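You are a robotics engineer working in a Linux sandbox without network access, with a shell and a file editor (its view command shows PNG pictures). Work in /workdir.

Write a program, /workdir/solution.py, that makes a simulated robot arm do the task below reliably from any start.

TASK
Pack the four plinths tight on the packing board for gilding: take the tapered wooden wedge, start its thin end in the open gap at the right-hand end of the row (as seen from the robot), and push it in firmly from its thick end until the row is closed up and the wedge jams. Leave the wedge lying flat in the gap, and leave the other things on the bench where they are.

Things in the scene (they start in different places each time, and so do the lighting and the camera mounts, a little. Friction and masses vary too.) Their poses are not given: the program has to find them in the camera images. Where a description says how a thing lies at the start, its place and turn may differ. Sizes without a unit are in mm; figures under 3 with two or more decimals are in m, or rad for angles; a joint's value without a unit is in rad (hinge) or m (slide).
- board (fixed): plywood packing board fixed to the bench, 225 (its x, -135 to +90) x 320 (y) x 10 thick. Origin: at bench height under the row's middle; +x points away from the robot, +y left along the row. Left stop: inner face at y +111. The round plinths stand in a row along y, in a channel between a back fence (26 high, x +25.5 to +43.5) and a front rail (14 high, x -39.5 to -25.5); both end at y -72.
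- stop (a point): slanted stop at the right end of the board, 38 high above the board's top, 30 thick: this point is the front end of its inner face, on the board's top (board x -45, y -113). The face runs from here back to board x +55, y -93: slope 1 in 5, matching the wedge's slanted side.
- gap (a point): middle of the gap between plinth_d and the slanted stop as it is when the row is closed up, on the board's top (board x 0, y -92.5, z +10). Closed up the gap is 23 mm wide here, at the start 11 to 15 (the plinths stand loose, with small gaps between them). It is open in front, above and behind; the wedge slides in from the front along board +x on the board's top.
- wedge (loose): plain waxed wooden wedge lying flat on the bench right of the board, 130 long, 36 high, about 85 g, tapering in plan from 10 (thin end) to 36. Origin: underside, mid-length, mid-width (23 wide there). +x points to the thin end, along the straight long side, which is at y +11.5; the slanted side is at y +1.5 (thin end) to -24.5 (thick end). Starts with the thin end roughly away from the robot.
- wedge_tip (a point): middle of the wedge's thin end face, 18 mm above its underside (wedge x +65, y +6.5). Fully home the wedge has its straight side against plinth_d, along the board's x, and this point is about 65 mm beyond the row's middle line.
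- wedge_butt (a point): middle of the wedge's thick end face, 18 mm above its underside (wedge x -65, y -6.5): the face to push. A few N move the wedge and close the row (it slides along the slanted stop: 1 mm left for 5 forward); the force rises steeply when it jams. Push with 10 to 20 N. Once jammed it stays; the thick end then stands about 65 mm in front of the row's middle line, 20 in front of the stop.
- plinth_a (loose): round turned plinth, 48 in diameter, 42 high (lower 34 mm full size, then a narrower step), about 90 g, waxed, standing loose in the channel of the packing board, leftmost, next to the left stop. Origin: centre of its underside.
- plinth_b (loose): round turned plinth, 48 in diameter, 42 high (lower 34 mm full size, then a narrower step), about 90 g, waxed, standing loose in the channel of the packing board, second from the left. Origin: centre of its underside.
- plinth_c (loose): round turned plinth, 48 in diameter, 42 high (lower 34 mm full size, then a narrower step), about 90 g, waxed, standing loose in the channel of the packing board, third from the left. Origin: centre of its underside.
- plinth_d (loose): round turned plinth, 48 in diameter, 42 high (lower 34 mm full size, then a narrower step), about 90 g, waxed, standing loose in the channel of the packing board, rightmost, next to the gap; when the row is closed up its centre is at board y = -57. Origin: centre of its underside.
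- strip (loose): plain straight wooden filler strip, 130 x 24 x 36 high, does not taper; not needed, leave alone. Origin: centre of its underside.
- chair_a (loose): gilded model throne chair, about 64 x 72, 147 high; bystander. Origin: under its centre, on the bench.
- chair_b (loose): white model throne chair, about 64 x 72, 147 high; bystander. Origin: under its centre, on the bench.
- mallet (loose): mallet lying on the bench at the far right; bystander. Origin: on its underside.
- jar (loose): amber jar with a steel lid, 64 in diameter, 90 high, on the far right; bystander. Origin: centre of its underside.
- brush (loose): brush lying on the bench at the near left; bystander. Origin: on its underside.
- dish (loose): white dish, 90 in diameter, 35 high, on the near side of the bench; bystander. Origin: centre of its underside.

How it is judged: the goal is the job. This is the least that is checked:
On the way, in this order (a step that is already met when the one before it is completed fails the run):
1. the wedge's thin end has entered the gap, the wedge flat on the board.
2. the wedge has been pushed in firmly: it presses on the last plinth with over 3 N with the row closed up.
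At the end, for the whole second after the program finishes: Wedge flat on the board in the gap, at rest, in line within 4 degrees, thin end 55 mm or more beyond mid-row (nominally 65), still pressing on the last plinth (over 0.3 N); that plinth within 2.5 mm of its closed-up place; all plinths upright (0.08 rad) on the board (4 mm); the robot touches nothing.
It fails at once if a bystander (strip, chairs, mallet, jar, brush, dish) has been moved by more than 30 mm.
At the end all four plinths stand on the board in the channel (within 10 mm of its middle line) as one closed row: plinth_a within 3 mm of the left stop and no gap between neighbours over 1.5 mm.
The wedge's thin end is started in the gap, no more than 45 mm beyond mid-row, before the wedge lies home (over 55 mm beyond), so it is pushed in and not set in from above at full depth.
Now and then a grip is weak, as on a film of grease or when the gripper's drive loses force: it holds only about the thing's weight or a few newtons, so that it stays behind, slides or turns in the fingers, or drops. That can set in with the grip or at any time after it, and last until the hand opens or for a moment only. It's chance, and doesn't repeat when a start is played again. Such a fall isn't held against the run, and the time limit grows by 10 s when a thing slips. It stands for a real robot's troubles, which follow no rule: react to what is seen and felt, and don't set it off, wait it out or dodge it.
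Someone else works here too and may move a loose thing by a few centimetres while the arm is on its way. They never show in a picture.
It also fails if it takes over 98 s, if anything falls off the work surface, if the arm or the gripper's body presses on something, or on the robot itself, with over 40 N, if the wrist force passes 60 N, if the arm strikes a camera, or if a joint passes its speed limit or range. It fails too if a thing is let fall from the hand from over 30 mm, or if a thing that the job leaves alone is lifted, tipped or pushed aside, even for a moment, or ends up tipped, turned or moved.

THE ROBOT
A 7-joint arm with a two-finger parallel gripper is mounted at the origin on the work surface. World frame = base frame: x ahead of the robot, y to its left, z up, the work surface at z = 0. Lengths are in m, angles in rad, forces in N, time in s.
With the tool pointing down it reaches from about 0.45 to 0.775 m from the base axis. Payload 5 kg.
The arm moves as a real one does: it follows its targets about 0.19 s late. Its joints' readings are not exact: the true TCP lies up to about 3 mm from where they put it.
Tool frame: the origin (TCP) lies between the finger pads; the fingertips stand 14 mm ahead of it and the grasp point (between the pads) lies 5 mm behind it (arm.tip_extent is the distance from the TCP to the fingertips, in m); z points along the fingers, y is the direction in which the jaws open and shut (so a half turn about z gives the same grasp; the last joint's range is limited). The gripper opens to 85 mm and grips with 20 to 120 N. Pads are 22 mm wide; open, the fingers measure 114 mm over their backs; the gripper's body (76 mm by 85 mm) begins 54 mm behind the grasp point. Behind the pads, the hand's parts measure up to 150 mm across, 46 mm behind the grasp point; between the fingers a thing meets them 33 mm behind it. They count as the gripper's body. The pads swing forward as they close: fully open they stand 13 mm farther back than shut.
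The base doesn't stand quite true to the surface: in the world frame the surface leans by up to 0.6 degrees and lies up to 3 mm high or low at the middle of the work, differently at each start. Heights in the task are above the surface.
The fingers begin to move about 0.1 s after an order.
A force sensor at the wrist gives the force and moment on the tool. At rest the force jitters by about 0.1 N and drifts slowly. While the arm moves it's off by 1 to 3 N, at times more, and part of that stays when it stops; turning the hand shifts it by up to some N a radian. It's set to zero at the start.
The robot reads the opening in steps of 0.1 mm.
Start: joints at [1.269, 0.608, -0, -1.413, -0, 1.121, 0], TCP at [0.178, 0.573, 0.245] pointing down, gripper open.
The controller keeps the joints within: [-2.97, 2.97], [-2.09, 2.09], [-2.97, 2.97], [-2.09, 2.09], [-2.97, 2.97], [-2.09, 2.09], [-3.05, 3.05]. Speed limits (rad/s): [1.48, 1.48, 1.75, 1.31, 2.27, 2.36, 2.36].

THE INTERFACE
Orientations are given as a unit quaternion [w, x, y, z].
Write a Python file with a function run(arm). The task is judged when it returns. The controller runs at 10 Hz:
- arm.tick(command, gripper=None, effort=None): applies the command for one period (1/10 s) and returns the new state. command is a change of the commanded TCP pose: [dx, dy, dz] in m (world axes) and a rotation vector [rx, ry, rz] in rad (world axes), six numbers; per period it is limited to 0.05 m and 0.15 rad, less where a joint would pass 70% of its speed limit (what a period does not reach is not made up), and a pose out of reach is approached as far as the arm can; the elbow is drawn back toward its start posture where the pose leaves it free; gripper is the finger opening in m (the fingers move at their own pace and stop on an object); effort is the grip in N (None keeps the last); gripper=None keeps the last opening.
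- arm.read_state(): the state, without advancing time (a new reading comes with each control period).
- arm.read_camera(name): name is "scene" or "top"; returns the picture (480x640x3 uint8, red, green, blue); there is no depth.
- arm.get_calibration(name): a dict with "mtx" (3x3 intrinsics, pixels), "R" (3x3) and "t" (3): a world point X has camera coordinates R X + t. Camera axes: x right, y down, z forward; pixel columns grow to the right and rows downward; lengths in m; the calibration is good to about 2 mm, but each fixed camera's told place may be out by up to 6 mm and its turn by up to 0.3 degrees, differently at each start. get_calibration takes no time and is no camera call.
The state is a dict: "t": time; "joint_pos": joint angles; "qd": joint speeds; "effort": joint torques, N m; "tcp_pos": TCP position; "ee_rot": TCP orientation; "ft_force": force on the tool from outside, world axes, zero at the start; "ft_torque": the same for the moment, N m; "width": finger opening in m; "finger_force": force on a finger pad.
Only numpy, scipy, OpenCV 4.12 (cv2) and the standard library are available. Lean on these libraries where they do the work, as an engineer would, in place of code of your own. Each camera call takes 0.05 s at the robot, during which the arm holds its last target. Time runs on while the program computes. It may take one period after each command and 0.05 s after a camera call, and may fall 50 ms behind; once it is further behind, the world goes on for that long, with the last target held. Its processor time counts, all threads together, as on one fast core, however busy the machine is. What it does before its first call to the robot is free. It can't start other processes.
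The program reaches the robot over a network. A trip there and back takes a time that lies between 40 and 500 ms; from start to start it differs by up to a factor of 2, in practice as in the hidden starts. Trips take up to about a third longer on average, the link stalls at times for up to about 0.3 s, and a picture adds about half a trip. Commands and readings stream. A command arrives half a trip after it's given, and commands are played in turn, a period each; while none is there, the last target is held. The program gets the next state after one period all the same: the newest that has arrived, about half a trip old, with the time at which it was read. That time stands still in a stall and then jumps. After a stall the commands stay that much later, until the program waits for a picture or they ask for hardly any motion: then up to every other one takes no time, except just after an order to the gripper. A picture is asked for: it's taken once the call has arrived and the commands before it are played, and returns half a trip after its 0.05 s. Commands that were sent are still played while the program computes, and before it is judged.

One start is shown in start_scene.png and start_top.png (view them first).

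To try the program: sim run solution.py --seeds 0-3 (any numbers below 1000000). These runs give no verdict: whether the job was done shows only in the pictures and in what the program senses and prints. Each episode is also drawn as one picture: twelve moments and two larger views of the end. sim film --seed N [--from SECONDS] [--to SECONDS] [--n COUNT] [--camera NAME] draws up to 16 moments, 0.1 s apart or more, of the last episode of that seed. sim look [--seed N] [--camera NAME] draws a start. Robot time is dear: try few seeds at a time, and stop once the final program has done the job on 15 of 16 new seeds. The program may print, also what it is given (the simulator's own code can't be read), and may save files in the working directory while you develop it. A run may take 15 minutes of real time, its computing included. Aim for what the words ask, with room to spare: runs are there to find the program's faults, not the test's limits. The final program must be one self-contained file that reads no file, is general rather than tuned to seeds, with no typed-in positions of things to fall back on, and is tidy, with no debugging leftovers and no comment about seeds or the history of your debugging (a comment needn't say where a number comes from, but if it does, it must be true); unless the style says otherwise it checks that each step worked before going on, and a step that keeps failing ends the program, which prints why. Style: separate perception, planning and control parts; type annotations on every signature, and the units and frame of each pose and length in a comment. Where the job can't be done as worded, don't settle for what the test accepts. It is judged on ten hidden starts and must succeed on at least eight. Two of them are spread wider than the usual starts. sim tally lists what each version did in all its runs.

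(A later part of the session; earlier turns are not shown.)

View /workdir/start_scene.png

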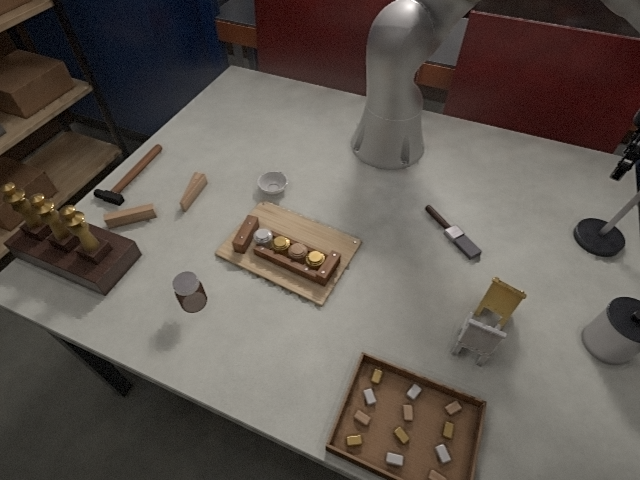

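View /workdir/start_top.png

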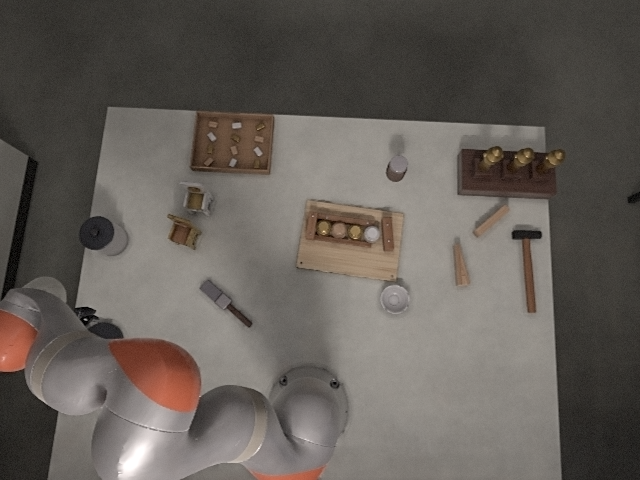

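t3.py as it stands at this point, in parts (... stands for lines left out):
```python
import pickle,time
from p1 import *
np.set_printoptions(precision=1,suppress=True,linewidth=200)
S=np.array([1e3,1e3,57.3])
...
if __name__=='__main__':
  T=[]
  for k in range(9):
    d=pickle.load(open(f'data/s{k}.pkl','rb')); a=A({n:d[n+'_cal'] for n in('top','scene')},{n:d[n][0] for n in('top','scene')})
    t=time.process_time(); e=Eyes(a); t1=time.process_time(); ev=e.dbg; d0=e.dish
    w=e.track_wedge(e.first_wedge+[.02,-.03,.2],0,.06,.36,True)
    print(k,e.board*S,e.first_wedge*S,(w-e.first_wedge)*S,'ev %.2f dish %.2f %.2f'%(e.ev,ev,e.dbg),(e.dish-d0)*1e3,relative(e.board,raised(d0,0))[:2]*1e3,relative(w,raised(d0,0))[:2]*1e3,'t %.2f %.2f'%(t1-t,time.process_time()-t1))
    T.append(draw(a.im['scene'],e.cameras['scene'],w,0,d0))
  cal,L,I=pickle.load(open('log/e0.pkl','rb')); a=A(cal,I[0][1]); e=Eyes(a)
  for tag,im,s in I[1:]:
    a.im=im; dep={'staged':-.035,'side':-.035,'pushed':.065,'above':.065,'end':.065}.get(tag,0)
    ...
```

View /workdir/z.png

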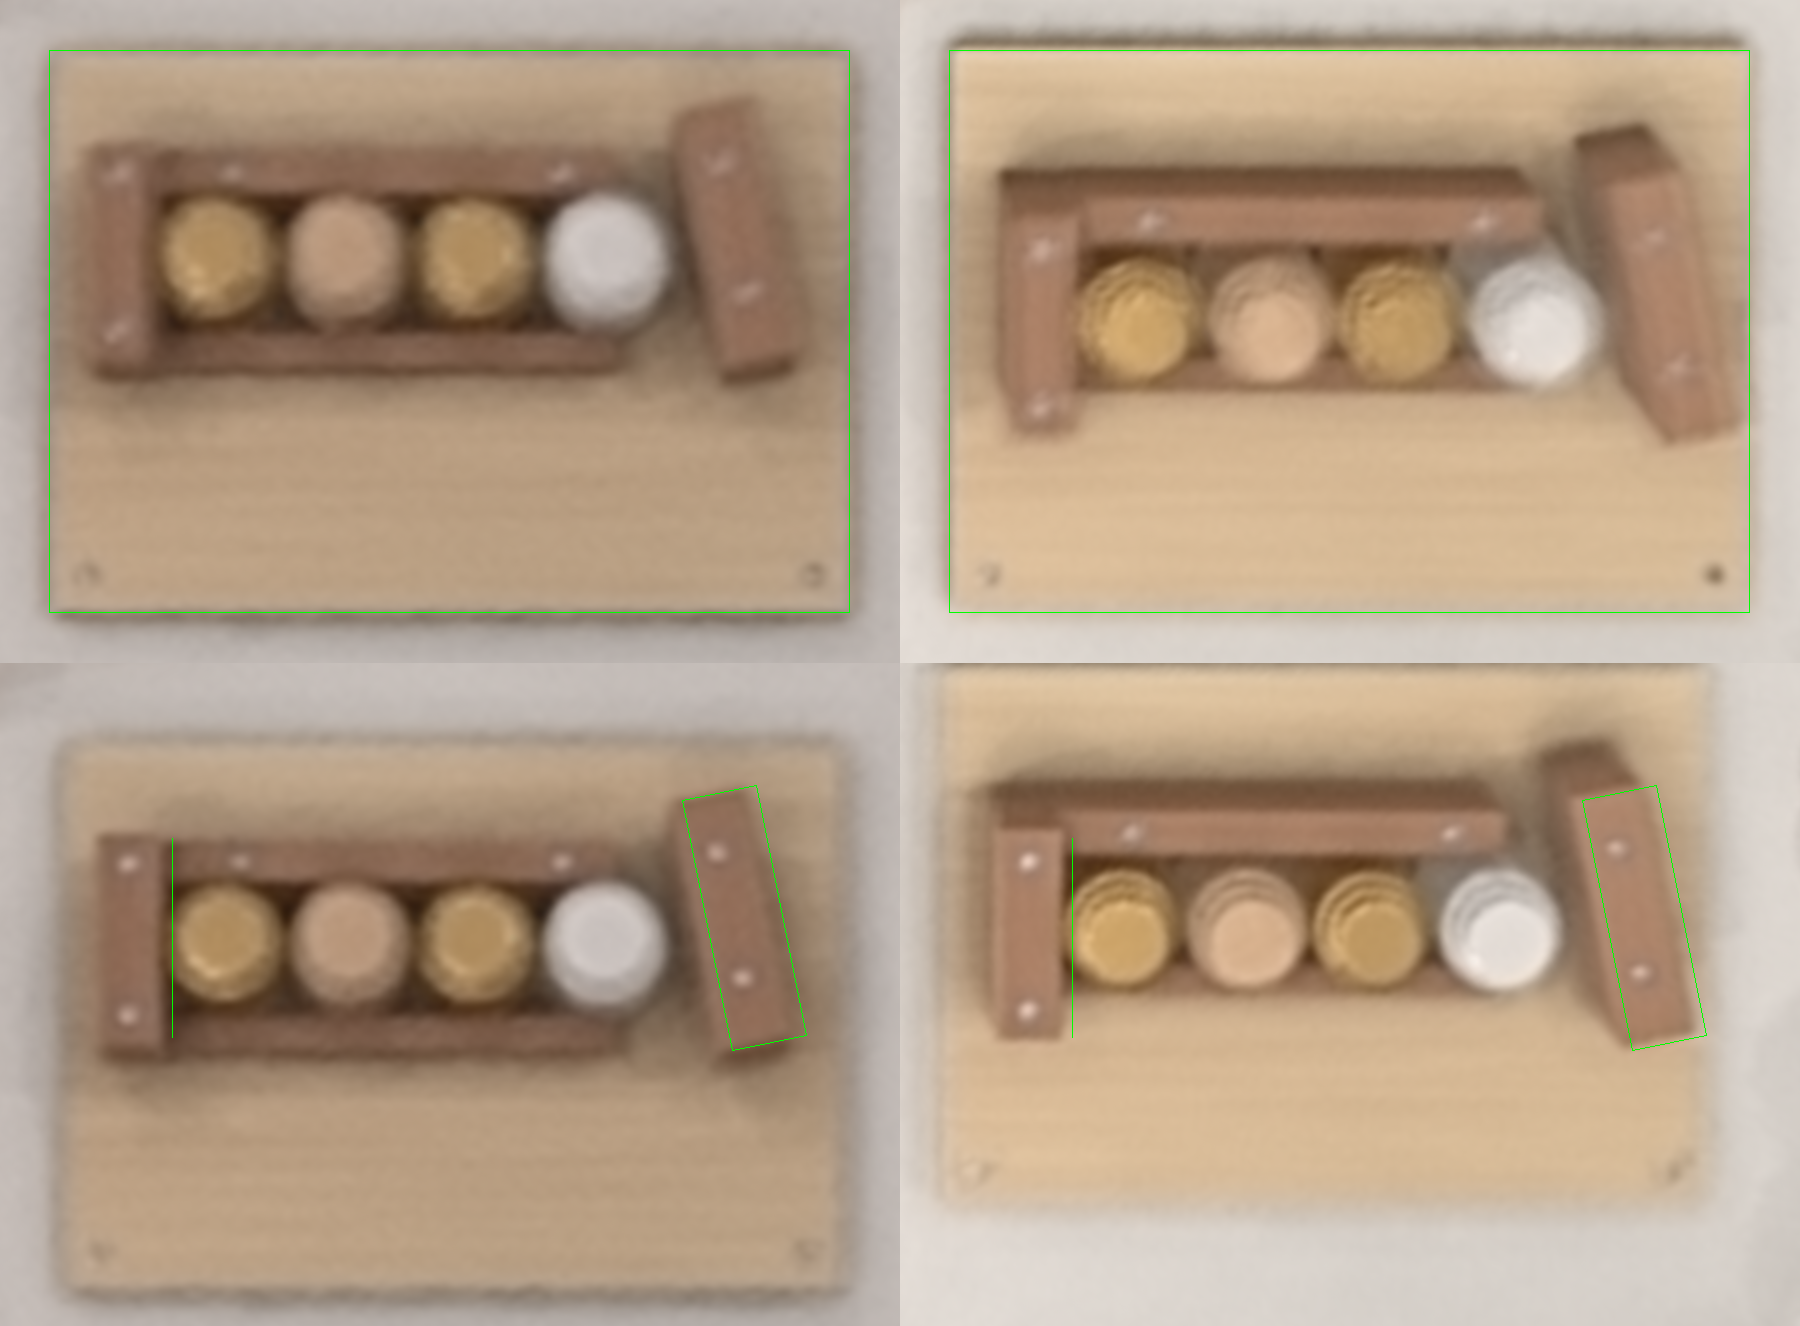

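```bash
cd /workdir; python3 - <<'E'
s=open('p1.py').read()
s=s.replace("""BOARD = np.array([[-0.135, -0.160], [0.090, -0.160], [0.090, 0.160], [-0.135, 0.160]])
""","""# The plywood is not centred on the row: its y range is measured from camera pictures.
BOARD = np.array([[-0.135, -0.1645], [0.090, -0.1645], [0.090, 0.1555], [-0.135, 0.1555]])
""")
s=s.replace("WEDGE_MASS_CENTRE = np.array([-0.012, -0.0012])  # m, wedge frame\n","")
s=s.replace('''    """The wedge's twelve edges, sampled every `spacing` m."""''','''    """The wedge's edges, sampled every `spacing` m; the short ones twice as densely."""''')
s=s.replace("count = max(1, round(length / spacing))","count = max(1, round(length / spacing * (2 if length < 0.05 else 1)))")
s=s.replace("wedge_shape(0.016)","wedge_shape(0.02)")
s=s.replace("        self.dbg = evidence\n","").replace("        self.ev = evidence\n","")
s=s.replace("""        self.dish = None  # [x, y] of its centre in m, once seen
        self._find_dish(list(pictures.values()),
                        grid(*map(np.arange, *WORK_AREA, (0.005, 0.005)), [0.0]))
""","""        self.clutter = self._find_clutter(pictures["top"])  # outlines, [x, y] in m
        self.dish: Array | None = None  # [x, y] of its centre in m, once seen
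        self._find_dish(list(pictures.values()),
                        grid(*map(np.arange, *WORK_AREA, (0.005, 0.005)), [0.0]))
""")
s=s.replace("""        if evidence > 1.5 * MIN_EVIDENCE:
            self.dish = pose[:2]
""","""        moved = self.dish is None or np.linalg.norm(pose[:2] - self.dish) > 0.012
        if evidence > SURE_EVIDENCE and moved:
            self.dish = pose[:2]
""")
s=s.replace("""MIN_EVIDENCE = 0.2  # mean evidence along a thing's edges for it to count as seen
""","""MIN_EVIDENCE = 0.18   # mean evidence along its edges for a partly hidden thing to count as seen
SURE_EVIDENCE = 0.33  # the same for a thing in full view
""")
s=s.replace("""    def _find_dish(""",'''    def _find_clutter(self, picture: Picture) -> list[Array]:
        """Boxes round the other wood-coloured things: the strip, the mallet, the jar."""
        known = np.array([self.board[:2], self.first_wedge[:2]])
        return [transform(pose, box(-length / 2, length / 2, width / 2))
                for pose, length, width in picture.wood_blobs()
                if np.all(np.linalg.norm(known - pose[:2], axis=1) > [0.08, 0.03])]

    def _find_dish(''')
s=s.replace("""            box = self.camera.project(transform(pose, corners)).astype(int)
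            pixels = grid(*map(np.arange, box.min(axis=0) - 5, box.max(axis=0) + 6))""","""            spots = self.camera.project(transform(pose, corners)).astype(int)
            pixels = grid(*map(np.arange, spots.min(axis=0) - 5, spots.max(axis=0) + 6))""")
s=s.replace("box = self.camera.project(area)","spots = self.camera.project(area)").replace("np.clip(box.m","np.clip(spots.m")
s=s.replace('''def prism(''','''def box(back: float, front: float, half_width: float) -> Array:
    """Outline (m) of a rectangle along the x axis."""
    return np.array([[back, -half_width], [front, -half_width],
                     [front, half_width], [back, half_width]])


def rim(outline: Array, count: int) -> Array:
    """`count` points (m) along each side of an outline."""
    return np.vstack(np.linspace(outline, np.roll(outline, -1, axis=0), count, endpoint=False))


def prism(''')
s=s.replace("from typing import Any, Callable, Iterator","from typing import Any, Iterator")
s+='''
    def search_wedge(self) -> tuple[Array, float]:
        """The wedge's pose and the height (m) of its underside, with the arm out of the way."""
        pictures = {name: self.take(name) for name in self.cameras}
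        ends = np.array([self.first_wedge[:2], transform(self.board, np.array([-0.05, HOME_Y]))])
        places = grid(*map(np.arange, ends.min(axis=0) - 0.16, ends.max(axis=0) + 0.12,
                           (0.004, 0.004)))
        maps = [self._wedge_edges(name, picture, places) for name, picture in pictures.items()]
        # Its middle shows as wood, with new edges nearby, in both pictures.
        middles = raised(places, WEDGE_HEIGHT)
        promise = np.prod([edges.nearby(middles) for edges in maps], axis=0)
        for picture in pictures.values():
            promise *= sample(picture.warmth, picture.camera.project(middles)[None])[0] > WOODY
        places = places[np.argsort(-promise)[:500]]
        yaws = span(np.pi, 0.07)
        poses = np.column_stack([np.repeat(places, len(yaws), axis=0), np.tile(yaws, len(places))])
        found = [(*best_match(maps, self.COARSE_WEDGE, self.FINE_WEDGE, poses, z), z)
                 for z in (0.0, BOARD_TOP)]
        pose, evidence, z = max(found, key=lambda match: match[1])
        if evidence < MIN_EVIDENCE:
            raise Setback("the wedge is not to be seen lying flat")
        return pose, z
'''
s=s.replace('''    def evidence(self''','''    def nearby(self, points: Array) -> Array:
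        """Mean evidence, in any direction, within a few pixels of each bench point (m)."""
        strongest = self.sharp.reshape(EDGE_BINS, self.rows, -1).max(axis=0)
        pixels = self.camera.project(points) - self.corner
        return sample(cv2.GaussianBlur(strongest ** 2, (0, 0), 5), pixels[None])[0]

    def evidence(self''')
s+='''

# ======================================================================================
# Planning
# ======================================================================================
# A stance is where the hand stands: [x, y, yaw, z, lean], in the bench frame. x, y, z (m)
# are the TCP; the jaws close across the yaw (rad); the lean (rad) tips the wrist forward
# along the yaw, which lets the fingers come nearer to the base than when they point down.

SHOULDER = np.array([0.0, 0.0, 0.36])  # m, world frame
TOOL_LENGTH = 0.285            # m, wrist centre to TCP
WRIST_RANGE = (0.428, 0.805)   # m, shoulder to wrist centre, within the elbow's limits
TIP_EXTENT = 0.014             # m, TCP to fingertips
PAD_HALF_WIDTH = 0.011         # m
FINGER_THICKNESS = 0.015       # m
TIP_CLEARANCE = 0.011          # m, fingertips above the surface they work over
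GRIP_X = -0.008                # m, wedge frame: TCP for a grip near the centre of mass
RELEASE_X = -0.078             # m, board frame: the fingers stay in front of the stop up to here
MOUTH_DEPTH = -0.033           # m, board x of the tip where the gap's mouth is wide
OPENING = 0.054                # m, clears the wedge's thick end
# Heights of the carried wedge's underside in m above the bench, lowest first.
CARRY_HEIGHTS = (0.027, DISH_HEIGHT + 0.013, ROW_TOP + 0.012)


def stance(pose: Array, z: float, lean: float) -> Array:
    """Stance from the TCP's bench pose, its height (m) and the lean (rad)."""
    return np.array([*pose, z, lean])


def tcp_height(lean: float) -> float:
    """TCP height (m) over a surface for the lowest fingertip corner to be just clear of it."""
    return TIP_CLEARANCE + TIP_EXTENT * np.cos(lean) + PAD_HALF_WIDTH * np.sin(lean)


def reachable(poses: Array, z: float, lean: float) -> Array:
    """Whether the arm can hold the TCP at each bench pose, at height `z` (m) and `lean` (rad)."""
    wrist = transform(poses, TOOL_LENGTH * np.array([np.sin(lean), 0, np.cos(lean)])) + [0, 0, z]
    distance = np.linalg.norm(wrist - SHOULDER, axis=-1)
    twist = np.abs(poses[..., 2] - np.arctan2(wrist[..., 1], wrist[..., 0]))
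    return (WRIST_RANGE[0] < distance) & (distance < WRIST_RANGE[1]) & (twist < 2.8)


def least_lean(poses: list[Array]) -> float:
    """The smallest lean (rad) with which the TCP reaches all these bench poses."""
    for lean in np.arange(0.08, 0.65, 0.02):
        if reachable(np.array(poses), BOARD_TOP + tcp_height(lean), lean).all():
            return float(lean)
    raise GiveUp("the wedge or the gap is out of the arm's reach")


def wedge_in_gap(board: Array, depth: float, play: float = 0.0) -> Array:
    """Bench pose of the wedge with its tip at board x = `depth`, `play` off the stop (m)."""
    short = HOME_DEPTH - depth
    return compose(board, np.array([-short, HOME_Y - SLOPE * short + play, 0.0]))


def tip_on_board(board: Array, wedge: Array) -> Array:
    """Pose of the wedge's tip in the board frame, from the two bench poses."""
    return relative(board, compose(wedge, raised(WEDGE_TIP, 0.0)))


def is_started(board: Array, wedge: Array) -> bool:
    """Whether the wedge lies in the gap so that a push will take it home."""
    tip = tip_on_board(board, wedge)
    off_stop = tip[1] - tip_on_board(board, wedge_in_gap(board, tip[0]))[1]
    return bool(MOUTH_DEPTH < tip[0] < 0.085 and -0.005 < off_stop < 0.012 and abs(tip[2]) < 0.18)


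def is_home(board: Array, wedge: Array) -> bool:
    """Whether the wedge is in line and so deep in the gap that the row must be closed."""
    tip = tip_on_board(board, wedge)
    return is_started(board, wedge) and tip[0] > HOME_DEPTH - 0.006 and abs(tip[2]) < 0.055


def grip_width(grip_x: Array | float, lean: float) -> Array | float:
    """The wedge's width (m) at the pads' rear corners, for a TCP at wedge x = `grip_x` (m)."""
    corner = grip_x - PAD_HALF_WIDTH * np.cos(lean) - TIP_EXTENT * np.sin(lean)
    return 0.023 - SLOPE * corner


def hand_outline(opening: float, lean: float) -> Array:
    """Outline (m, hand's planar frame) of the fingers up to the height of the obstacles."""
    return box(-0.014 - 0.012 * lean, 0.014 + 0.03 * lean, opening / 2 + FINGER_THICKNESS)


class Obstacles:
    """Distance map of the things that the wedge must go round when carried at some height."""

    CELL = 0.002  # m
    ORIGIN = WORK_AREA[0] - 0.2  # m, bench frame

    def __init__(self, eyes: Eyes, height: float) -> None:
        """`height` is that of the wedge's underside, in m above the bench."""
        outlines = list(eyes.clutter)
        if height < ROW_TOP:
            outlines += [transform(eyes.board, STOP), transform(eyes.board, ROW)]
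        if height < DISH_HEIGHT and eyes.dish is not None:
            outlines.append(eyes.dish + 1.07 * dish_shape().points[:, :2])
        columns, rows = np.int32((np.ptp(WORK_AREA, axis=0) + 0.4) / self.CELL)
        free = np.ones((rows, columns), np.uint8)
        for outline in outlines:
            cv2.fillPoly(free, [np.int32(np.rint((outline - self.ORIGIN) / self.CELL))], 0)
        self.distance = cv2.distanceTransform(free, cv2.DIST_L2, 5) * self.CELL

    def clearance(self, poses: Array, points: Array) -> Array:
        """Least distance (m) from the obstacles of points (m) fixed to each bench pose."""
        cells = (transform(poses[..., None, :], points) - self.ORIGIN) / self.CELL
        distances = sample(self.distance, cells.reshape(len(poses), -1, 2))
        return distances.reshape(cells.shape[:-1]).min(axis=-1)


@dataclass
class Grip:
    """How the hand holds the wedge."""
    hand: Array     # planar pose of the TCP in the wedge frame
    height: float   # m, TCP above the wedge's underside
    lean: float     # rad
    opening: float  # m, with which the fingers go down round the wedge

    def stance(self, wedge: Array, z: float) -> Array:
        """The stance for the wedge at a bench pose, its underside `z` m above the bench."""
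        return stance(compose(wedge, self.hand), z + self.height, self.lean)

    def wedge(self, at: Array) -> Array:
        """Bench pose of the wedge for the hand at a stance."""
        return compose(at[:3], relative(self.hand, np.zeros(3)))


def plan_grip(eyes: Eyes, wedge: Array, z: float) -> Grip:
    """A grip with room on both sides of each finger; the wedge's underside is at `z` m."""
    obstacles = Obstacles(eyes, 0.0)
    nominal = np.array([GRIP_X, 0.0, MIDLINE_YAW])
    lean = least_lean([compose(wedge, nominal),
                       compose(wedge_in_gap(eyes.board, MOUTH_DEPTH - 0.04), nominal)])
    options = []
    for x, opening in grid(GRIP_X + np.arange(-0.032, 0.017, 0.004), [0.042, 0.046, 0.05, OPENING]):
        hand = np.array([x, x * SLOPE / 2, MIDLINE_YAW])
        outline = rim(hand_outline(opening, lean), 6)
        room = min(obstacles.clearance(compose(wedge, hand)[None], outline)[0],
                   (opening - grip_width(x, lean)) / 2)
        on_board = transform(relative(eyes.board, compose(wedge, hand)), outline)
        over_board = outside(BOARD, on_board).min() < 0.008
        floor = max(z, BOARD_TOP - 0.004) if over_board else z
        grip = Grip(hand, floor - z + tcp_height(lean), lean, opening)
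        options.append((room - 0.15 * abs(x - GRIP_X) - 0.1 * max(x - GRIP_X, 0), room, grip))
    _, room, grip = max(options, key=lambda option: option[0])
    if room < 0.003:
        raise Setback("there is no room for the fingers beside the wedge")
    return grip


def interpolate(corners: Array, count: int) -> Array:
    """`count` poses along each leg of routes given as (..., corners, 3) bench poses."""
    legs = np.linspace(corners[..., :-1, :], corners[..., 1:, :], count, axis=-2)
    return legs.reshape(*corners.shape[:-2], -1, 3)


def plan_carry(eyes: Eyes, grip: Grip, start: Array, goal: Array) -> tuple[Array, float]:
    """The lowest clear route of the TCP between two bench poses of the wedge.

    Gives its corners (bench poses of the TCP) and the height (m) of the wedge's underside.
    A low route keeps a wedge that slips from falling far or onto something.
    """
    first, last = compose(start, grip.hand), compose(goal, grip.hand)
    before = last - 0.036 * heading(eyes.board[2])
    load = np.vstack([transform(relative(grip.hand, np.zeros(3)), rim(WEDGE, 7)),
                      rim(hand_outline(0.03, grip.lean), 3)])
    vias = (first + last) / 2 + grid(span(0.12, 0.03), span(0.12, 0.03), span(1.2, 0.3))
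    routes = np.array([[first, via, way_in, last] for via in vias for way_in in (before, last)])
    effort = np.linalg.norm(np.diff(routes, axis=1) * [1, 1, 0.1], axis=2).sum(axis=1)
    poses = interpolate(routes, 12)
    for height in CARRY_HEIGHTS:
        room = Obstacles(eyes, height).clearance(poses, load)
        # Near its ends a route need be no clearer than they are.
        from_ends = [end_room + 0.2 * np.linalg.norm(poses[..., :2] - end[:2], axis=-1) - 0.003
                     for end, end_room in ((first, room[0, 0]), (last, room[0, -1]))]
        clear = room > np.clip(np.minimum(*from_ends), 0.002, 0.014)
        usable = (clear & reachable(poses, height + grip.height, grip.lean)).all(axis=1)
        if usable.any():
            return routes[np.argmin(np.where(usable, effort, np.inf))], height
    raise Setback("there is no clear way to the gap")


def plan_set_down(eyes: Eyes, grip: Grip, route: Array, now: Array) -> tuple[Array, float]:
    """The TCP's bench pose on the route nearest to `now` where the wedge can lie level.

    Also gives the height (m above the bench) of the surface there.
    """
    poses = interpolate(route, 20)
    wedges = compose(poses, relative(grip.hand, np.zeros(3)))
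    on_board = relative(eyes.board, wedges)[:, None]
    off_board = outside(BOARD, transform(on_board, rim(WEDGE, 7))).min(axis=1) > 0.005
    borne = outside(BOARD, transform(on_board, box(-0.035, 0.065, 0.012))).max(axis=1) < 0
    clear = Obstacles(eyes, 0.0).clearance(wedges, rim(WEDGE, 7)) > 0.005
    cost = np.linalg.norm(poses[:, :2] - now[:2], axis=1) + ~(clear & (off_board | borne))
    best = np.argmin(cost)
    return poses[best], 0.0 if off_board[best] else BOARD_TOP


def pusher_pose(board: Array, wedge: Array, lean: float, gap: float = 0.0) -> Array:
    """Bench pose of the TCP for the shut fingers to stand `gap` m behind the thick end."""
    ahead = PAD_HALF_WIDTH / np.cos(lean) + (WEDGE_HEIGHT - tcp_height(lean)) * np.tan(lean)
    butt = transform(wedge, WEDGE_BUTT - (ahead + gap) * np.array([1, SLOPE / 2]))
    return np.array([*butt, board[2]])


# ======================================================================================
# Control
# ======================================================================================

PERIOD = 0.1          # s
BUMP_FORCE = 14.0     # N, more than the wrist sensor's error in free motion
GRIP_FORCE = 20.0     # N; kept low, because the taper squeezes the wedge out backwards
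TRAVEL_HEIGHT = 0.24  # m, TCP above everything on the bench


def tool_rotation(at: Array) -> Rotation:
    """World orientation of the tool for a stance."""
    return Rotation.from_euler("ZYX", [at[2], at[4], np.pi])


class Hand:
    """Moves the hand between stances, watching the wrist force and the grip."""

    def __init__(self, arm: Any) -> None:
        self.arm = arm
        self.offset = np.zeros(2)  # m: world [x, y] less bench [x, y]
        self.held_width: float | None = None  # m, while the grip is being watched
        self._adopt_reading()

    def _adopt_reading(self) -> None:
        """Takes the measured pose as the commanded one."""
        self.rotation = Rotation.from_quat(np.roll(self.state["ee_rot"], -1))
        yaw, lean, _ = self.rotation.as_euler("ZYX")
        x, y, z = self.position
        self.stance = np.array([x, y, yaw, z, lean])  # as commanded

    @property
    def state(self) -> dict[str, Any]:
        return self.arm.read_state()

    @property
    def position(self) -> Array:
        """Measured TCP position in m, bench frame."""
        return self.state["tcp_pos"] - raised(self.offset, 0.0)

    @property
    def target(self) -> Array:
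        """Commanded TCP position in m, bench frame."""
        return self.stance[[0, 1, 3]]

    @property
    def force(self) -> Array:
        """Wrist force in N, world axes."""
        return np.array(self.state["ft_force"])

    @property
    def gripping(self) -> bool:
        return self.state["finger_force"] > 0.3 and self.state["width"] > 0.008

    def displaced(self, by: Array) -> Array:
        """The commanded stance moved by [x, y, z] (m)."""
        return self.stance + [by[0], by[1], 0, by[2], 0]

    def seen_at(self, place: Array) -> None:
        """Corrects the bench frame's offset: the cameras show the TCP at [x, y] (m)."""
        self.offset += self.stance[:2] - place
        self.stance = np.array([*place, *self.stance[2:]])

    def step(self, to: Array) -> None:
        """Commands a stance for one period."""
        rotation = tool_rotation(to)
        turn = (rotation * self.rotation.inv()).as_rotvec()
        self.arm.tick([*(to - self.stance)[[0, 1, 3]], *turn])
        self.stance, self.rotation = to, rotation
        if self.held_width is not None:
            if abs(self.state["width"] - self.held_width) > 0.0015 or not self.gripping:
                raise Setback("the wedge slipped in the fingers")

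    def wait(self, seconds: float) -> None:
        for _ in range(round(seconds / PERIOD)):
            self.step(self.stance)

    def settle(self) -> None:
        """Waits in free space until the arm has caught up with its commands."""
        for _ in range(20):
            self.step(self.stance)
            if np.linalg.norm(self.position - self.target) < 0.0005:
                return
        self._adopt_reading()
        raise Setback("the arm did not reach its target")

    def follow(self, path: Array, seconds: float) -> None:
        """Runs smoothly through evenly spaced stances; stops if the hand bumps into something."""
        calm = self.force
        count = max(2, int(np.ceil(seconds / PERIOD)))
        shares = (1 - np.cos(np.pi * np.arange(1, count + 1) / count)) / 2
        for share in shares:
            self.step(np.array([np.interp(share, np.linspace(0, 1, len(path)), column)
                                for column in path.T]))
            if np.linalg.norm(self.force - calm) > BUMP_FORCE:
                self.back_to_reading()
                raise Setback("the hand bumped into something")

    def move(self, to: Array, speed: float) -> None:
        """Straight move to a stance at a mean `speed` (m/s)."""
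        change = np.abs(to - self.stance)
        if change.max() > 1e-4:
            seconds = max(np.linalg.norm(change[[0, 1, 3]]) / speed, change[2] / 0.7,
                          change[4] / 0.35)
            self.follow(np.array([self.stance, to]), seconds + 0.2)

    def swing(self, to: Array) -> None:
        """Goes up, round the base at travel height, and down to a stance."""
        self.move(stance(self.stance[:3], max(self.stance[3], TRAVEL_HEIGHT - 0.01),
                         self.stance[4]), 0.17)
        path = np.linspace(self.stance, stance(to[:3], TRAVEL_HEIGHT, to[4]), 40)
        ends = np.log(path[[0, -1], 0] + 1j * path[[0, -1], 1])
        arc = np.exp(np.linspace(*ends, len(path)))
        path[:, 0], path[:, 1] = arc.real, arc.imag
        turn = (ends[1] - ends[0]).imag
        twist = to[2] - self.stance[2] - turn
        self.follow(path, max(abs(turn) / 0.55, abs(twist) / 0.8, 1.5))
        self.move(to, 0.15)

    def back_to_reading(self) -> None:
        """Takes back the motion that was commanded but not yet seen."""
        self.step(self.displaced(np.clip(self.position - self.target, -0.02, 0.02)))

    def press(self, to: Array, lead: float, limit: float, calm: Array) -> bool:
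        """Feels its way toward a TCP position (m, bench frame); true if it met `limit` N.

        The command is kept at most about `lead` m ahead of the measured position, which
        bounds the force at a sudden contact however late the readings come. `calm` is the
        wrist force (N) without contact.
        """
        origin, start = self.target, self.stance
        length = np.linalg.norm(to - origin)
        direction = (to - origin) / length
        change = self.displaced(direction) - start
        sent = 0.0
        while sent < length:
            resistance = (calm - self.force) @ direction
            if resistance > limit:
                return True
            allowed = (self.position - origin) @ direction + lead * (1 - 0.5 * resistance / limit)
            sent = min(length, sent + np.clip(allowed - sent, 0.00004, lead / 3))
            self.step(start + sent * change)
        return False

    def set_fingers(self, opening: float, wait: bool = True) -> None:
        """Orders an opening (m) and waits until the fingers are there or hold something."""
        self.held_width = None
        closing = opening < self.state["width"]
        self.arm.tick(np.zeros(6), gripper=opening, effort=GRIP_FORCE)
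        for _ in range(14 if wait else 0):
            there = abs(self.state["width"] - opening) < 0.001
            if there or (closing and self.state["finger_force"] > 0.7 * GRIP_FORCE):
                break
            self.step(self.stance)

    def touch_down(self, expected: float) -> bool:
        """Lowers the held wedge onto a surface, expected at a TCP height (m); true if felt."""
        self.move(stance(self.stance[:3], expected + 0.006, self.stance[4]), 0.03)
        self.settle()
        felt = self.press(raised(self.stance[:2], expected - 0.008), 0.0016, 2.5, self.force)
        self.back_to_reading()
        return felt


# ======================================================================================
# The job
# ======================================================================================

ATTEMPTS = 4
LAST_START = 78.0   # s: after this there is no time for another attempt
PUSH_FORCE = 12.5   # N at which a push is ended; commands under way add a few N
STAND_OFF = 0.014   # m between the fingers and the thick end before the push
PARKED = np.array([0.38, 0.36, 0.75, TRAVEL_HEIGHT, 0.0])  # stance out of both cameras' way


class Job:
    """The steps of the task, each checked before the next."""

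    def __init__(self, arm: Any) -> None:
        self.hand = Hand(arm)
        self.eyes = self._survey(arm)
        self.board = self.eyes.board  # planar pose, bench frame
        self.carrying: tuple[Grip, Array] | None = None  # the grip and the TCP's route

    @staticmethod
    def _survey(arm: Any) -> Eyes:
        for _ in range(3):
            try:
                return Eyes(arm)
            except Setback as setback:
                reason = str(setback)
        raise GiveUp(reason)

    def carry_out(self) -> None:
        wedge, z = self.eyes.first_wedge, 0.0
        for attempt in range(ATTEMPTS):
            try:
                if attempt:
                    wedge, z = self.start_over()
                if is_started(self.board, wedge):
                    self.come_down_behind(wedge)
                else:
                    grip = self.pick(wedge, z)
                    wedge = self.start_in_gap(grip)
                    self.slide_behind(wedge)
                self.push_home(wedge)
                return
            except Setback as setback:
                reason = str(setback)
                print(f"Attempt {attempt + 1}, at {self.hand.state['t']:.1f} s: {reason}")
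            if self.hand.state["t"] > LAST_START:
                break
        self.let_go()
        raise GiveUp(f"no attempts or time left; the last trouble was that {reason}")

    def pick(self, wedge: Array, z: float) -> Grip:
        """Grips the wedge, last seen at a bench pose with its underside at `z` m."""
        hand = self.hand
        grip = plan_grip(self.eyes, wedge, z)
        hand.set_fingers(grip.opening, wait=False)
        hand.swing(grip.stance(wedge, z + WEDGE_HEIGHT + 0.012))
        for _ in range(3):
            hand.wait(0.2)
            seen = self.eyes.track_wedge(wedge, z, 0.06, 0.48, with_dish=True)
            if seen is None:
                raise Setback("the wedge is no longer where it was")
            shift, wedge = relative(wedge, seen), seen
            grip = plan_grip(self.eyes, wedge, z)
            hand.set_fingers(grip.opening, wait=False)
            hand.move(grip.stance(wedge, z + WEDGE_HEIGHT + 0.012), 0.06)
            if np.linalg.norm(shift[:2]) < 0.008 and abs(shift[2]) < 0.08:
                break
        else:
            raise Setback("the wedge does not lie still")
        hand.move(grip.stance(wedge, z), 0.04)
        hand.wait(0.2)
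        width = grip_width(grip.hand[0], grip.lean)
        hand.set_fingers(width - 0.009)
        hand.wait(0.2)
        if not hand.gripping or abs(hand.state["width"] - width + 0.001) > 0.005:
            raise Setback(f"the fingers closed to {hand.state['width'] * 1000:.1f} mm, "
                          f"not on the wedge's {width * 1000:.1f} mm")
        hand.held_width = hand.state["width"]
        return grip

    def check_grip(self, grip: Grip) -> None:
        """Looks at the wedge in the hand, and corrects the grip and the camera's offset."""
        hand = self.hand
        hand.wait(0.3)
        expected = grip.wedge(hand.stance)
        seen = self.eyes.track_wedge(expected, hand.stance[3] - grip.height, 0.03, 0.24)
        if seen is None or np.any(np.abs(relative(expected, seen)) > [0.014, 0.013, 0.15]):
            raise Setback("the wedge is not in the hand as it was taken")
        # The jaws centre the wedge, so what seems a sideways shift is the camera's error.
        aside = relative(hand.stance[:3], compose(seen, grip.hand))[1]
        hand.seen_at(transform(hand.stance[:3], np.array([0.0, aside])))
        grip.hand[2] = wrap(hand.stance[2] - seen[2])

    def start_in_gap(self, grip: Grip) -> Array:
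        """Carries the wedge over, slides its tip in and lets go; gives its bench pose."""
        hand = self.hand
        mouth = wedge_in_gap(self.board, MOUTH_DEPTH, 0.013)
        self.carrying = grip, np.array([hand.stance[:3]] * 2)
        hand.move(hand.displaced([0, 0, CARRY_HEIGHTS[0]]), 0.04)
        self.check_grip(grip)

        route, height = plan_carry(self.eyes, grip, grip.wedge(hand.stance), mouth)
        self.carrying = grip, route
        for pose in route:
            hand.move(stance(pose, height + grip.height, grip.lean), 0.11)
        hover = BOARD_TOP + 0.008
        hand.move(grip.stance(mouth, hover), 0.05)
        self.check_grip(grip)

        depth = min(RELEASE_X + WEDGE_TIP[0] - grip.hand[0], 0.005)
        started = wedge_in_gap(self.board, depth, 0.0025)
        self.carrying = grip, np.array([hand.stance[:3], compose(started, grip.hand)])
        hand.move(grip.stance(wedge_in_gap(self.board, MOUTH_DEPTH, 0.004), hover), 0.03)
        hand.move(grip.stance(started, hover), 0.025)
        if not hand.touch_down(BOARD_TOP + grip.height):
            raise Setback("the board was not felt under the wedge")
        self.carrying = None
        hand.set_fingers(OPENING)
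        return started

    def pushing_stance(self, wedge: Array) -> Array:
        """The stance from which to push the wedge, which lies at a bench pose."""
        lean = least_lean([pusher_pose(self.board, wedge, 0.4, STAND_OFF)])
        pose = pusher_pose(self.board, wedge, lean, STAND_OFF)
        if Obstacles(self.eyes, 0.0).clearance(pose[None], rim(hand_outline(0.02, lean), 4)) < 0.002:
            raise Setback("there is no room for the fingers behind the wedge")
        return stance(pose, BOARD_TOP + tcp_height(lean), lean)

    def slide_behind(self, wedge: Array) -> None:
        """Draws the open fingers back along the wedge (bench pose) and shuts them behind it."""
        self.hand.move(self.pushing_stance(wedge), 0.06)
        self.hand.wait(0.2)
        self.hand.set_fingers(0.0, wait=False)
        self.hand.wait(0.3)

    def come_down_behind(self, wedge: Array) -> None:
        """Brings the shut fingers down behind the wedge, which lies at a bench pose."""
        behind = self.pushing_stance(wedge)
        self.hand.set_fingers(0.0, wait=False)
        self.hand.swing(behind + [0, 0, 0, WEDGE_HEIGHT, 0])
        self.hand.move(behind, 0.03)
        self.hand.wait(0.3)

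    def push_home(self, wedge: Array) -> None:
        """Pushes the wedge, expected at a bench pose, until it jams; then stands clear."""
        hand = self.hand
        wedge = self.eyes.track_wedge(wedge, BOARD_TOP, 0.021, 0.18)
        if wedge is None or not is_started(self.board, wedge):
            raise Setback("the wedge does not lie in the gap")
        hand.settle()
        if hand.state["width"] > 0.003:
            raise Setback("the fingers did not shut behind the wedge")
        z, lean = hand.stance[3:]
        calm = hand.force

        def behind(at: Array, gap: float = 0.0) -> Array:
            return raised(pusher_pose(self.board, at, lean, gap)[:2], z)

        hand.move(hand.displaced(behind(wedge, 0.009) - hand.target), 0.03)
        near = HOME_DEPTH - 0.010
        if tip_on_board(self.board, wedge)[0] < near - 0.005:
            hand.press(behind(wedge_in_gap(self.board, near)), 0.005, 8.0, calm)
        too_far = behind(wedge_in_gap(self.board, HOME_DEPTH + 0.022))
        forward = heading(self.board[2])
        # Easing off between pushes lets the wedge square itself up against the stop.
        reached = -np.inf
        for _ in range(3):
            if not hand.press(too_far, 0.0026, PUSH_FORCE, calm):
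                raise Setback("the wedge did not jam")
            hand.wait(0.6)
            pressed = hand.force
            gained, reached = hand.position @ forward - reached, hand.position @ forward
            hand.move(hand.displaced(hand.position - hand.target - 0.002 * forward), 0.02)
            if gained < 0.001:
                break
            hand.settle()
            calm = hand.force

        hand.move(hand.displaced(-0.012 * forward), 0.04)
        hand.move(hand.displaced([0, 0, 0.09]), 0.12)
        hand.wait(0.2)
        wedge = self.eyes.track_wedge(wedge_in_gap(self.board, HOME_DEPTH), BOARD_TOP, 0.03, 0.12)
        if wedge is None or not is_home(self.board, wedge):
            raise Setback("the wedge stuck before it was home")
        depth, _, yaw = tip_on_board(self.board, wedge)
        print(f"Done: pushed with {(calm - pressed) @ forward:.1f} N; the tip is "
              f"{depth * 1000:.1f} mm beyond mid-row, {np.degrees(yaw):.1f} degrees off line.")

    def let_go(self) -> None:
        """Sets down whatever is left in the fingers and lifts the hand clear."""
        hand = self.hand
        hand.held_width = None
        hand.wait(0.5)
        carrying, self.carrying = self.carrying, None
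        if carrying is not None and hand.gripping:
            grip, route = carrying
            pose, z = plan_set_down(self.eyes, grip, route, hand.stance[:3])
            try:
                hand.move(stance(pose, *hand.stance[3:]), 0.05)
                hand.touch_down(z + grip.height)
            except Setback:
                pass  # The wedge met a surface early, which serves as well.
        if hand.state["width"] > 0.003:
            hand.set_fingers(max(0.044, hand.state["width"] + 0.008))
        else:
            hand.move(hand.displaced(-0.008 * heading(hand.stance[2])), 0.03)
        hand.move(stance(hand.stance[:3], max(hand.stance[3], 0.11), hand.stance[4]), 0.1)

    def start_over(self) -> tuple[Array, float]:
        """Clears the view; gives the wedge's bench pose and the height (m) of its underside."""
        self.let_go()
        self.hand.swing(PARKED)
        return self.eyes.search_wedge()


def run(arm: Any) -> None:
    """Entry point."""
    try:
        Job(arm).carry_out()
    except (GiveUp, Setback) as reason:
        print(f"Stopped: {reason}.")
'''
open('solution.py','w').write(s)
E
sed -i 's/from p1 import/from solution import/' t3.py
cat > t5.py <<'E'
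from t3 import *
import solution
T=[]
for k in range(9):
    d=pickle.load(open(f'data/s{k}.pkl','rb')); a=A({n:d[n+'_cal'] for n in('top','scene')},{n:d[n][0] for n in('top','scene')})
    e=Eyes(a); t=time.process_time(); g=plan_grip(e,e.first_wedge,0); t1=time.process_time()
    r,h=plan_carry(e,g,e.first_wedge,wedge_in_gap(e.board,MOUTH_DEPTH,.013)); t2=time.process_time()
    w,z=e.search_wedge(); t3=time.process_time()
    print(k,g.hand*S,g.opening,'%.2f %.3f'%(g.lean,g.height),h,'t %.2f %.2f %.2f'%(t1-t,t2-t1,t3-t2),(w-e.first_wedge)*S,z,least_lean([pusher_pose(e.board,wedge_in_gap(e.board,-.005),.4,.014)]))
    c=e.cameras['top']; im=cv2.resize(a.im['top'][130:370,260:560,::-1],None,fx=2,fy=2)
    def pl(P,z,col): cv2.polylines(im,[np.int32((c.project(raised(P,z))-[260,130])*2)],True,col)
    for p in interpolate(r,4): pl(transform(g.wedge(p),WEDGE),.03,(0,255,0))
    pl(transform(r[0],hand_outline(g.opening,g.lean)),.03,(255,0,0))
    for o in e.clutter: pl(o,.018,(0,0,255))
    T.append(im)
mont(T,3)
cal,L,I=pickle.load(open('log/e0.pkl','rb')); a=A(cal,I[0][1]); e=Eyes(a); a.im=I[-1][1]; w,z=e.search_wedge(); print(tip_on_board(e.board,w)*S,z)
E
python3 t5.py
```

View /workdir/z.png

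```text
0 [-8.  -0.8  5.7] 0.054 0.08 0.026 0.027 t 0.02 0.13 1.87 [-0.3  2.2 -0.5] 0.0 0.08
1 [-8.  -0.8  5.7] 0.054 0.12 0.026 0.048 t 0.02 0.24 1.89 [-1.8 -0.3 -0.9] 0.0 0.18000000000000002
2 [-8.  -0.8  5.7] 0.054 0.08 0.026 0.027 t 0.02 0.12 1.92 [-1.9  1.  -0.7] 0.0 0.08
3 [-8.  -0.8  5.7] 0.054 0.08 0.026 0.048 t 0.02 0.24 1.92 [-0.6  1.5  0.1] 0.0 0.14
4 [-8.  -0.8  5.7] 0.054 0.24 0.027 0.048 t 0.02 0.23 1.93 [-1.3  1.6 -0.3] 0.0 0.30000000000000004
5 [-8.  -0.8  5.7] 0.046 0.08 0.026 0.027 t 0.02 0.12 1.88 [0.5 1.9 0.1] 0.0 0.08
6 [-8.  -0.8  5.7] 0.054 0.08 0.026 0.027 t 0.02 0.12 1.91 [ 0.7  1.7 -1. ] 0.0 0.12000000000000001
7 [-8.  -0.8  5.7] 0.054 0.38 0.028 0.048 t 0.02 0.23 1.90 [-0.3  1.4  0.7] 0.0 0.4400000000000001
8 [-8.  -0.8  5.7] 0.054 0.08 0.026 0.027 t 0.02 0.12 2.02 [0.7 3.3 0.8] 0.0 0.08
[ 69.  -85.9  -0.5] 0.01
```

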